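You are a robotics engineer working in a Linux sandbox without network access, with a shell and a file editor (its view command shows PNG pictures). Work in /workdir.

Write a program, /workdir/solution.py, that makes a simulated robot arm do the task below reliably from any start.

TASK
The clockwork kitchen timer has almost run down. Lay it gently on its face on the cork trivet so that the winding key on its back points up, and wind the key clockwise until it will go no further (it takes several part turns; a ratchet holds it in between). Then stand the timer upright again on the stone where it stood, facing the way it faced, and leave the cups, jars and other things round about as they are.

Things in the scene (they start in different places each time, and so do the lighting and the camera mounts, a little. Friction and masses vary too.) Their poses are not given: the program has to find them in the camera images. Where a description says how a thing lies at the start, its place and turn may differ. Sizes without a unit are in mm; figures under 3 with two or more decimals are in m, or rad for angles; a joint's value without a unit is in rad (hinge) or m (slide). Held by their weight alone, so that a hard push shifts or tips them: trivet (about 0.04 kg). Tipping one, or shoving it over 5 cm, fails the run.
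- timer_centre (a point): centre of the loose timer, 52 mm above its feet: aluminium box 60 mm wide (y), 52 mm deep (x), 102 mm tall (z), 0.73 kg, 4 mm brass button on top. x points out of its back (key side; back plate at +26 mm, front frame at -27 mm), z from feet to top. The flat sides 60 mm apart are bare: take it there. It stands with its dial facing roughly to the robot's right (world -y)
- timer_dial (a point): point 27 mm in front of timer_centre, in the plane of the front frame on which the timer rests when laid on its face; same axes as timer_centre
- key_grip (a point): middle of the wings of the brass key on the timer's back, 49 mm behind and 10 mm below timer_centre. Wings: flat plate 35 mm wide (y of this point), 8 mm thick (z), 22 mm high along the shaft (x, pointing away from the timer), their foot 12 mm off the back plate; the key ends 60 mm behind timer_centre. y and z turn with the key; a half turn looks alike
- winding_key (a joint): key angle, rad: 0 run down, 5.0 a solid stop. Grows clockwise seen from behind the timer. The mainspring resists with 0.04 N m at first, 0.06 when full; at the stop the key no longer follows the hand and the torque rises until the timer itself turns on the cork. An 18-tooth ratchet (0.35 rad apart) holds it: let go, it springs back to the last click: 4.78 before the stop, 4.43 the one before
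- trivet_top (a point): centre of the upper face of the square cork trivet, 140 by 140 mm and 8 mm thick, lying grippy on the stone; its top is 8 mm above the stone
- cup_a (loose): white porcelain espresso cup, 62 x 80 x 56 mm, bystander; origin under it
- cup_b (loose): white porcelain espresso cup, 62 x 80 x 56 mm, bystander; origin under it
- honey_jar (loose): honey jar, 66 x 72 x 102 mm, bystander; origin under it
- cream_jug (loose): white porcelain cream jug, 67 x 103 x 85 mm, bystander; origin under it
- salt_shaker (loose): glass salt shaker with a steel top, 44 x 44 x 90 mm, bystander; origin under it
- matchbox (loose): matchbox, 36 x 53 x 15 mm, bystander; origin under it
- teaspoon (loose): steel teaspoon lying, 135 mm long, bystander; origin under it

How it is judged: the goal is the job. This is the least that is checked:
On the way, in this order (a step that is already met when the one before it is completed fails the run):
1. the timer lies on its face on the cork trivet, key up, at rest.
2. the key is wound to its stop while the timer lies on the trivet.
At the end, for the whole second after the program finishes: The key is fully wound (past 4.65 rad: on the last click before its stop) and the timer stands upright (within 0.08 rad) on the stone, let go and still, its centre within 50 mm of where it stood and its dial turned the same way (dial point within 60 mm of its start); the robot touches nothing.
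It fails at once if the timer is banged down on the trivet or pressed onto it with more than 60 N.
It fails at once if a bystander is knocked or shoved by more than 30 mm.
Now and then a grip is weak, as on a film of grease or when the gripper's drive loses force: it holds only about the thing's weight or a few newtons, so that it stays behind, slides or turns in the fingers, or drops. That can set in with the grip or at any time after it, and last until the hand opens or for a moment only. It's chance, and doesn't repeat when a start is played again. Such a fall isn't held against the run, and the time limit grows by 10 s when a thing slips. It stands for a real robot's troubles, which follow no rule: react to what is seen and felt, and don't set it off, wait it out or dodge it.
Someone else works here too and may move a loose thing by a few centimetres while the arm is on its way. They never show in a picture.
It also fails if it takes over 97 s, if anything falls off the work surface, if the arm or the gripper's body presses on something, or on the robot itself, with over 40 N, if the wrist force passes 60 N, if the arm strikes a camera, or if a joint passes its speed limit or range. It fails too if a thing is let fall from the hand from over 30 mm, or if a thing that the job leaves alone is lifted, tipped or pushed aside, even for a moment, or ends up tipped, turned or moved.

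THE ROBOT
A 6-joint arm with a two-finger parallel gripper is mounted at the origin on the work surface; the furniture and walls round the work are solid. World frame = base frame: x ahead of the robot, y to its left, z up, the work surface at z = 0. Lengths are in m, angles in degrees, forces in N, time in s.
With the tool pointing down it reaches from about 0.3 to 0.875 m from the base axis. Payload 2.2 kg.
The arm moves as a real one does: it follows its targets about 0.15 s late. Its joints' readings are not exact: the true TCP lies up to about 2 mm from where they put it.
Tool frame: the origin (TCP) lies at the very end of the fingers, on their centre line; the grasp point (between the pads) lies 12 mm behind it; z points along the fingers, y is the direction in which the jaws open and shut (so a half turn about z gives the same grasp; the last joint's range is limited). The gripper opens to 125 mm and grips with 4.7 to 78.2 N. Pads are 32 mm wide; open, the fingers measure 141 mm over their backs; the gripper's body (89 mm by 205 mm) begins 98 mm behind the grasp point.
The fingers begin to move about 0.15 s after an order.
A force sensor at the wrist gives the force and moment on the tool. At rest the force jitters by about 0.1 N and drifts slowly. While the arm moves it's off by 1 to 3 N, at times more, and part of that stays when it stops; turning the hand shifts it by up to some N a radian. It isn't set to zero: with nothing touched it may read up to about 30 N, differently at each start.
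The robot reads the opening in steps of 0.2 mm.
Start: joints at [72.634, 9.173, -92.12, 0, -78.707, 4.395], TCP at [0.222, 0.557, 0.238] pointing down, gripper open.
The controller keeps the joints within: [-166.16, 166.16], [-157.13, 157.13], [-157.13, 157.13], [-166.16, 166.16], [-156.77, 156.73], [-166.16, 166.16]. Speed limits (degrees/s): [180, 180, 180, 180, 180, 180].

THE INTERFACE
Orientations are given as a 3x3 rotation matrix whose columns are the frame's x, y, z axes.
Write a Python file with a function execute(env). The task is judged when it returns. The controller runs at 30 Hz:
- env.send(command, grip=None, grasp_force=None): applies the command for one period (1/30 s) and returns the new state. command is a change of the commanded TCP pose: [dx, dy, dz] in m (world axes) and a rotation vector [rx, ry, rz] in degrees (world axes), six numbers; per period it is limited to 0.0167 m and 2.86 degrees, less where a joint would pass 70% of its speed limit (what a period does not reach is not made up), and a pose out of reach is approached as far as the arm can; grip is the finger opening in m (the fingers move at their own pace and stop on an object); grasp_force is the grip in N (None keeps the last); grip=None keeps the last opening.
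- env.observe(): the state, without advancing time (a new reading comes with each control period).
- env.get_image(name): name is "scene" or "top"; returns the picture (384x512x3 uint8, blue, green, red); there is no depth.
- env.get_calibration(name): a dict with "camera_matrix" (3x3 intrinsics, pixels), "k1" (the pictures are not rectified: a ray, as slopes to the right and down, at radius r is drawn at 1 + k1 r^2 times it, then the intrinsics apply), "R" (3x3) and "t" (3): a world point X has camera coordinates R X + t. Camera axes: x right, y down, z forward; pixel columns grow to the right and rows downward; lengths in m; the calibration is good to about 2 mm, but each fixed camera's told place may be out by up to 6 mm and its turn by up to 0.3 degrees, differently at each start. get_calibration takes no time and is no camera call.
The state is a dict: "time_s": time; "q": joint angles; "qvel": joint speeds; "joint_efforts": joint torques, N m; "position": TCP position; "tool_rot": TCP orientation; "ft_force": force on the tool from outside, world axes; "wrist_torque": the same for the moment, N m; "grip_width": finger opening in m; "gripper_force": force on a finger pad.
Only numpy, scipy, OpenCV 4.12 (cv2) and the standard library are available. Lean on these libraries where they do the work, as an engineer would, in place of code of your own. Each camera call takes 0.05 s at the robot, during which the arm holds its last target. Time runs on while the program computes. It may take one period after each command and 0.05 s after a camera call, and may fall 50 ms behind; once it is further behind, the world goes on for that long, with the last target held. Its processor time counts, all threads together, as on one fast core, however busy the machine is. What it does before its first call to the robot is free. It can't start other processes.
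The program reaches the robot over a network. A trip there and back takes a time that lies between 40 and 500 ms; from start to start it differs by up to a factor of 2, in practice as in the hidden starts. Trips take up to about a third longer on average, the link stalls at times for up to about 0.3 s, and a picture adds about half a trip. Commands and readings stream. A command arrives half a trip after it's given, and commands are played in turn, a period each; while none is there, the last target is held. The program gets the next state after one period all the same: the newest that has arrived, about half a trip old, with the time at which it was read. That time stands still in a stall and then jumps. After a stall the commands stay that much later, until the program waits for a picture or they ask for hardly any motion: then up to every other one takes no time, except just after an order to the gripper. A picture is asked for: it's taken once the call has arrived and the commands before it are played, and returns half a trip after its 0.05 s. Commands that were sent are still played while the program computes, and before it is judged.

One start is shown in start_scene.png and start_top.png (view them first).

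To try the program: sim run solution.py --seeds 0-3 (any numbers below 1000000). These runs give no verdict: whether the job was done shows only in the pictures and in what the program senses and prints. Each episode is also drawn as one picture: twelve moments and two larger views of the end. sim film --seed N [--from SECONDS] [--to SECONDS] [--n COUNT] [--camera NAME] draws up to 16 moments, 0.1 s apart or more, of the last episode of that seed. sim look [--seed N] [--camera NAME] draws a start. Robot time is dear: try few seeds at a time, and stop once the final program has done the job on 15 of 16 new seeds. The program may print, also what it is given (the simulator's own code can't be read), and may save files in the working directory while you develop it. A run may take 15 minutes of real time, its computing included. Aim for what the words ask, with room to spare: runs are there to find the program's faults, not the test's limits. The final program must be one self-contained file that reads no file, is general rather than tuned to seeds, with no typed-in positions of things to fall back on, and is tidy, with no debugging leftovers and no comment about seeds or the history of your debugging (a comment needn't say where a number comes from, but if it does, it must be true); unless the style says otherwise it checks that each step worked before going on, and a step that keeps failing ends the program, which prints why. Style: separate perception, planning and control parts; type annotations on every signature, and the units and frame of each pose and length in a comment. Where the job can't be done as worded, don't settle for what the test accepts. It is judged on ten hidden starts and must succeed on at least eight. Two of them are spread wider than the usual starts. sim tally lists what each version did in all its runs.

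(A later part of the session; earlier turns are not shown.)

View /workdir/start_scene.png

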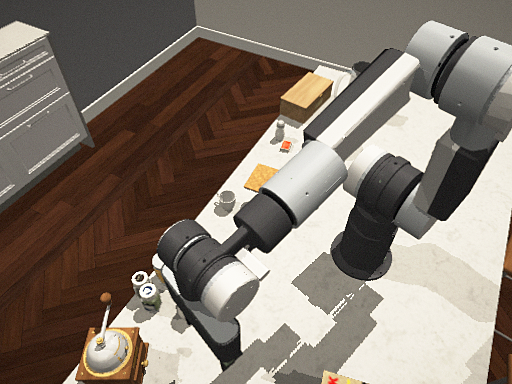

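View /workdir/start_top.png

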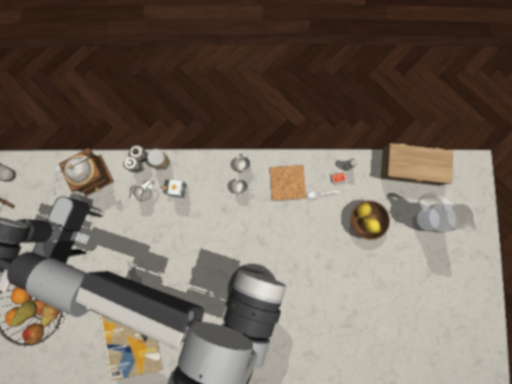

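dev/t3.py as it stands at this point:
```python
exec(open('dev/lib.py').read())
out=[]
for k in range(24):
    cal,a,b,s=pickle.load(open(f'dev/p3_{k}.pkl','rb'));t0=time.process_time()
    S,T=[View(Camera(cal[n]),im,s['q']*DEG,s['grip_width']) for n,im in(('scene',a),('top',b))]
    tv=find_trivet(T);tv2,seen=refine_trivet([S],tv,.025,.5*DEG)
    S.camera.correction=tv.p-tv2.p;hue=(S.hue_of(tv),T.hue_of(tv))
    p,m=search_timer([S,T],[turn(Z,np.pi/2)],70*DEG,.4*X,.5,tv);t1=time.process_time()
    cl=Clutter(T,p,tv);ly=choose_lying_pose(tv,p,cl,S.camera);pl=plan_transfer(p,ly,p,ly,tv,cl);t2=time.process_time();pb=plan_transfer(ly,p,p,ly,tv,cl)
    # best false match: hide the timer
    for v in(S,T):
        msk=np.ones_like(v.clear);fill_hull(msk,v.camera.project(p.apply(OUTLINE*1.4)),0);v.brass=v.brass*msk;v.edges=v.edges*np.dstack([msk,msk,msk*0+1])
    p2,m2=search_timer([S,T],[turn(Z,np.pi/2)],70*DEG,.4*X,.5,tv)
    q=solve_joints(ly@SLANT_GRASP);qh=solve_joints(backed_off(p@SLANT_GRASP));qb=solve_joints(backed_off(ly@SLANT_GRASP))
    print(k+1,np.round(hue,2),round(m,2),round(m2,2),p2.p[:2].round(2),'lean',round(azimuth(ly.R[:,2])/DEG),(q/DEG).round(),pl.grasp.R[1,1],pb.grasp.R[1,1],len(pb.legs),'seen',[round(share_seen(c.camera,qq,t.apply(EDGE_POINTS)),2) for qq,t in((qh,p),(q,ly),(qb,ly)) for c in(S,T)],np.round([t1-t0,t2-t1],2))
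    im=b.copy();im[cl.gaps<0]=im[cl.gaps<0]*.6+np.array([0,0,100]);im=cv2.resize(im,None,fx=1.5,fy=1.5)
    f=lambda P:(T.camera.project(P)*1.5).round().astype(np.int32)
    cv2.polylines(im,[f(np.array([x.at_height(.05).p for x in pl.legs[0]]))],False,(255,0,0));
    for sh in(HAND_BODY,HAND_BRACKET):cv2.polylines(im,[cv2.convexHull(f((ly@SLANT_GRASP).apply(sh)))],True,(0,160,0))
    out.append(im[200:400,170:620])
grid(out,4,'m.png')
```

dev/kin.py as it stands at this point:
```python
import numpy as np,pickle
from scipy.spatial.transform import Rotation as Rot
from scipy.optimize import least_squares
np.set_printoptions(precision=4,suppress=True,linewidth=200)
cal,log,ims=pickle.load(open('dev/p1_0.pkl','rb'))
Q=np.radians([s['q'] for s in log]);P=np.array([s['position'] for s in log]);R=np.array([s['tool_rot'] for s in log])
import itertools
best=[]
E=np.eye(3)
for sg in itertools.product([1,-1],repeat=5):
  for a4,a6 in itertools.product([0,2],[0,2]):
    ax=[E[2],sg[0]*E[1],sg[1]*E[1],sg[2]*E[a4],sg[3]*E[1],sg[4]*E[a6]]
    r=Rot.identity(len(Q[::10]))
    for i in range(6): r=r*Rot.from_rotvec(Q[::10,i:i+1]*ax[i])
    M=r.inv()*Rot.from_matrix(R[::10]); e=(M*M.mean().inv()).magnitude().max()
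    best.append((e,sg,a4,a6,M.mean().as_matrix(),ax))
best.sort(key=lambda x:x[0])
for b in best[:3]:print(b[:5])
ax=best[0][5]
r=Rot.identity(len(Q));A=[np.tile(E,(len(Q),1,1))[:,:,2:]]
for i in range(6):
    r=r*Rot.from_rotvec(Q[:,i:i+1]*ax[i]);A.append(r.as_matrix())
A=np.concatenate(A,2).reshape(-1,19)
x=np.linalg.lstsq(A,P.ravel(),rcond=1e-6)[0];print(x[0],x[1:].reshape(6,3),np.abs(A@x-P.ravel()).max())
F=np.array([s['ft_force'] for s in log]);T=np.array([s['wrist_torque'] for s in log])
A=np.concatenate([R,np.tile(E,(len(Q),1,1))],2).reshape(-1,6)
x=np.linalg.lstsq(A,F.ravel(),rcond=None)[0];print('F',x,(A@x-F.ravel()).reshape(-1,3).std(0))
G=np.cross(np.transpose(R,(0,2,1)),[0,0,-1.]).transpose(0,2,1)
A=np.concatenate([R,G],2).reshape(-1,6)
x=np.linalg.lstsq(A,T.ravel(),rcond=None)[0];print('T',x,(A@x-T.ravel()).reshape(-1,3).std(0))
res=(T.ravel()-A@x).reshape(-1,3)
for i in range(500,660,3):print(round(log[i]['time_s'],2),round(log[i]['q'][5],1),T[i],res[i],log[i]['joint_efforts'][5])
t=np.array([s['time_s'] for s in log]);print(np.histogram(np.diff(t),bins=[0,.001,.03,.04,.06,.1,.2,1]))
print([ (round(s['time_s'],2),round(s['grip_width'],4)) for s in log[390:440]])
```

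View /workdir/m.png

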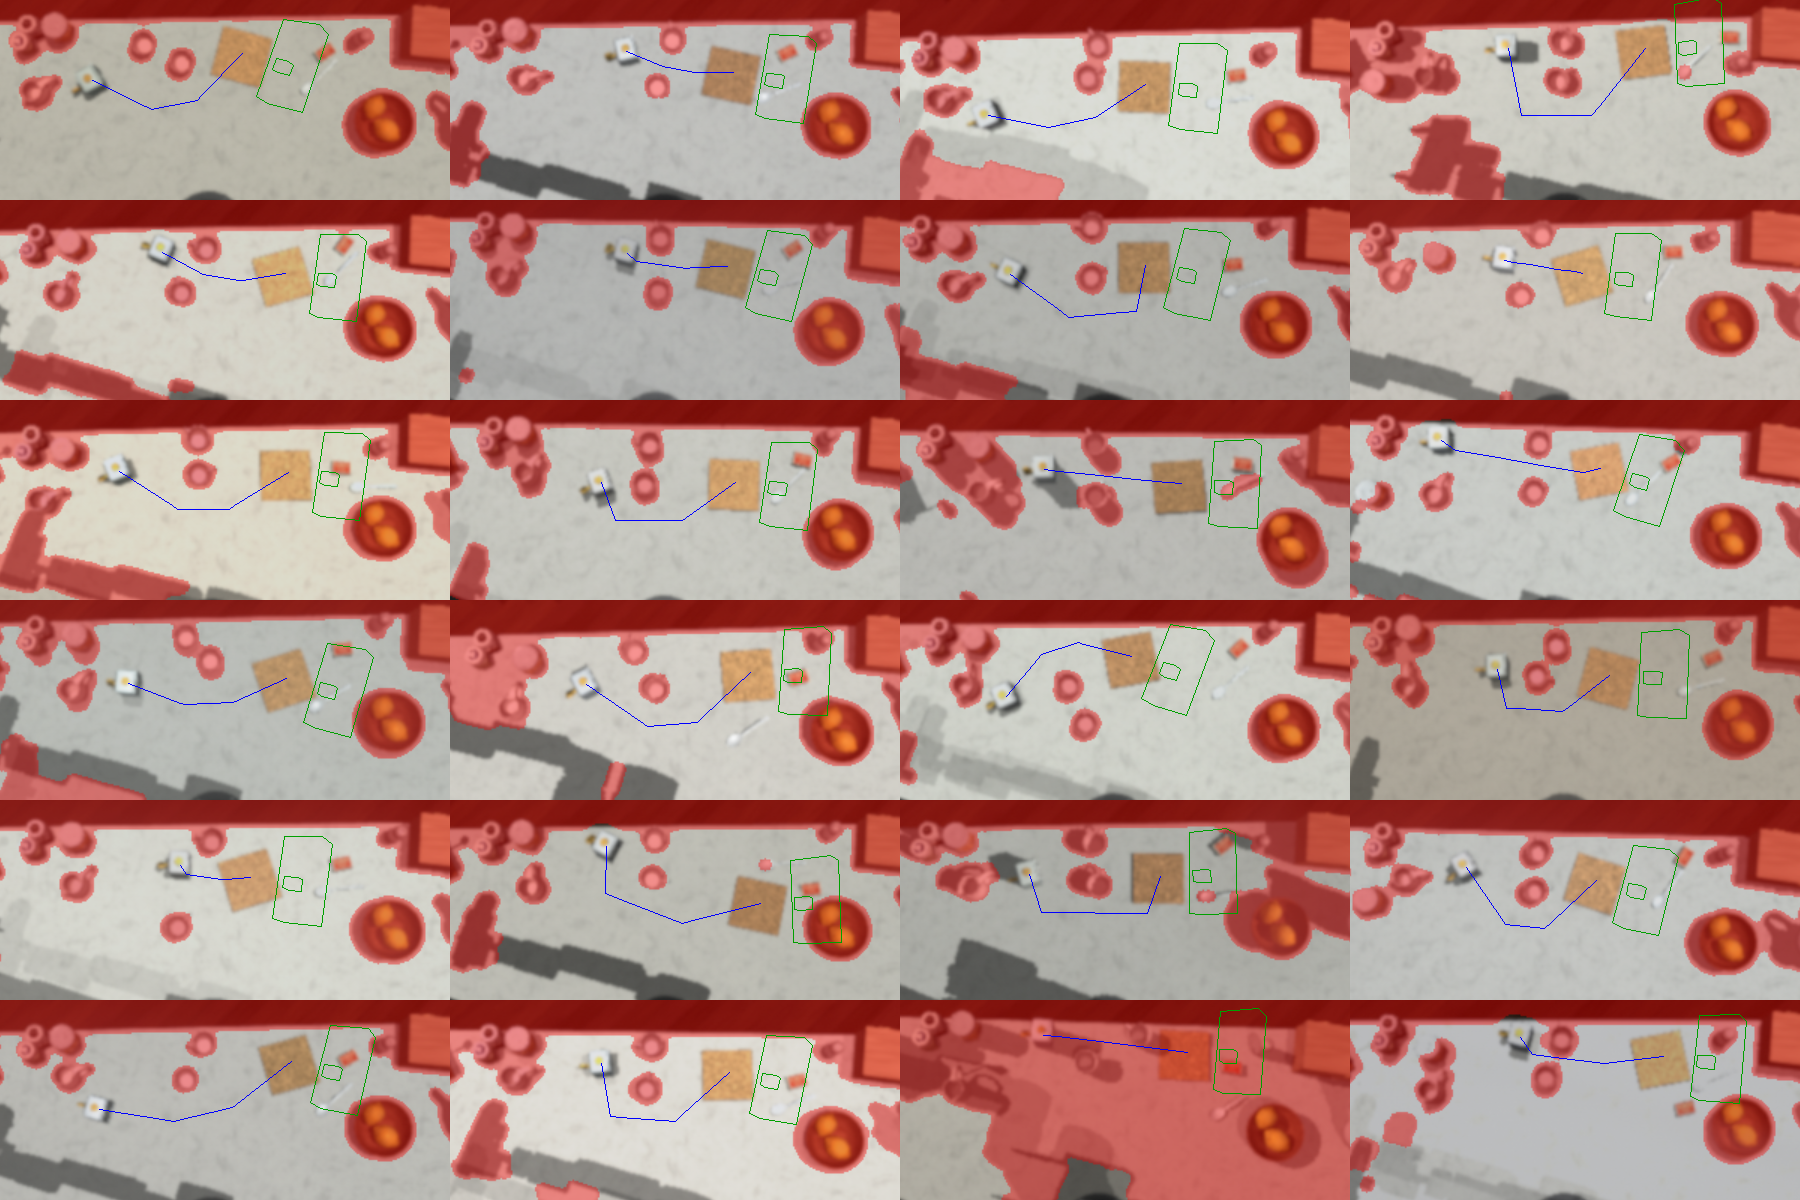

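```bash
cd /workdir; cat > dev/t4.py <<'E'
exec(open('dev/lib.py').read())
cal,log,ims=pickle.load(open('dev/p1_0.pkl','rb'))
S,T=Camera(cal['scene']),Camera(cal['top']);S.correction=np.array([.0137,-.0058,0])
a=ims[1][0];b=ims[0][1]
def crop(im,c,n=40,z=10):
    t=cv2.resize(im[c[1]-n:c[1]+n,c[0]-n:c[0]+n],None,fx=z,fy=z,interpolation=cv2.INTER_CUBIC);return t,lambda u:((u-np.array(c)+n+.5)*z-.5).round().astype(np.int32)
out=[]
th=np.linspace(0,6.283,40)
for px,r,cs,hs in(((374,223),19.5,(325,128),(.03,.05,.07)),((135,152),8,(150,290),(.07,.1,.13)),((131,164),8,(150,290),(.07,.1,.13))):
    t,f=crop(a,cs,30,10);u,g=crop(b,px,30,10)
    ring=np.array(px)+r*np.c_[np.cos(th),np.sin(th)];cv2.polylines(u,[g(ring)],True,(0,255,0))
    for h,col in zip(hs,((255,0,0),(0,255,0),(0,0,255))):cv2.polylines(t,[f(S.project(T.lift(ring,h)))],True,col)
    print(T.lift(np.array([px]),hs[1]));out+=[np.vstack([t,u])]
cv2.imwrite('m.png',np.hstack(out))
E
python3 dev/t4.py
```

View /workdir/m.png

```text
[[ 0.2744 -0.4569  0.05  ]]
[[0.5418 0.4683 0.1   ]]
[[0.4947 0.4812 0.1   ]]
```

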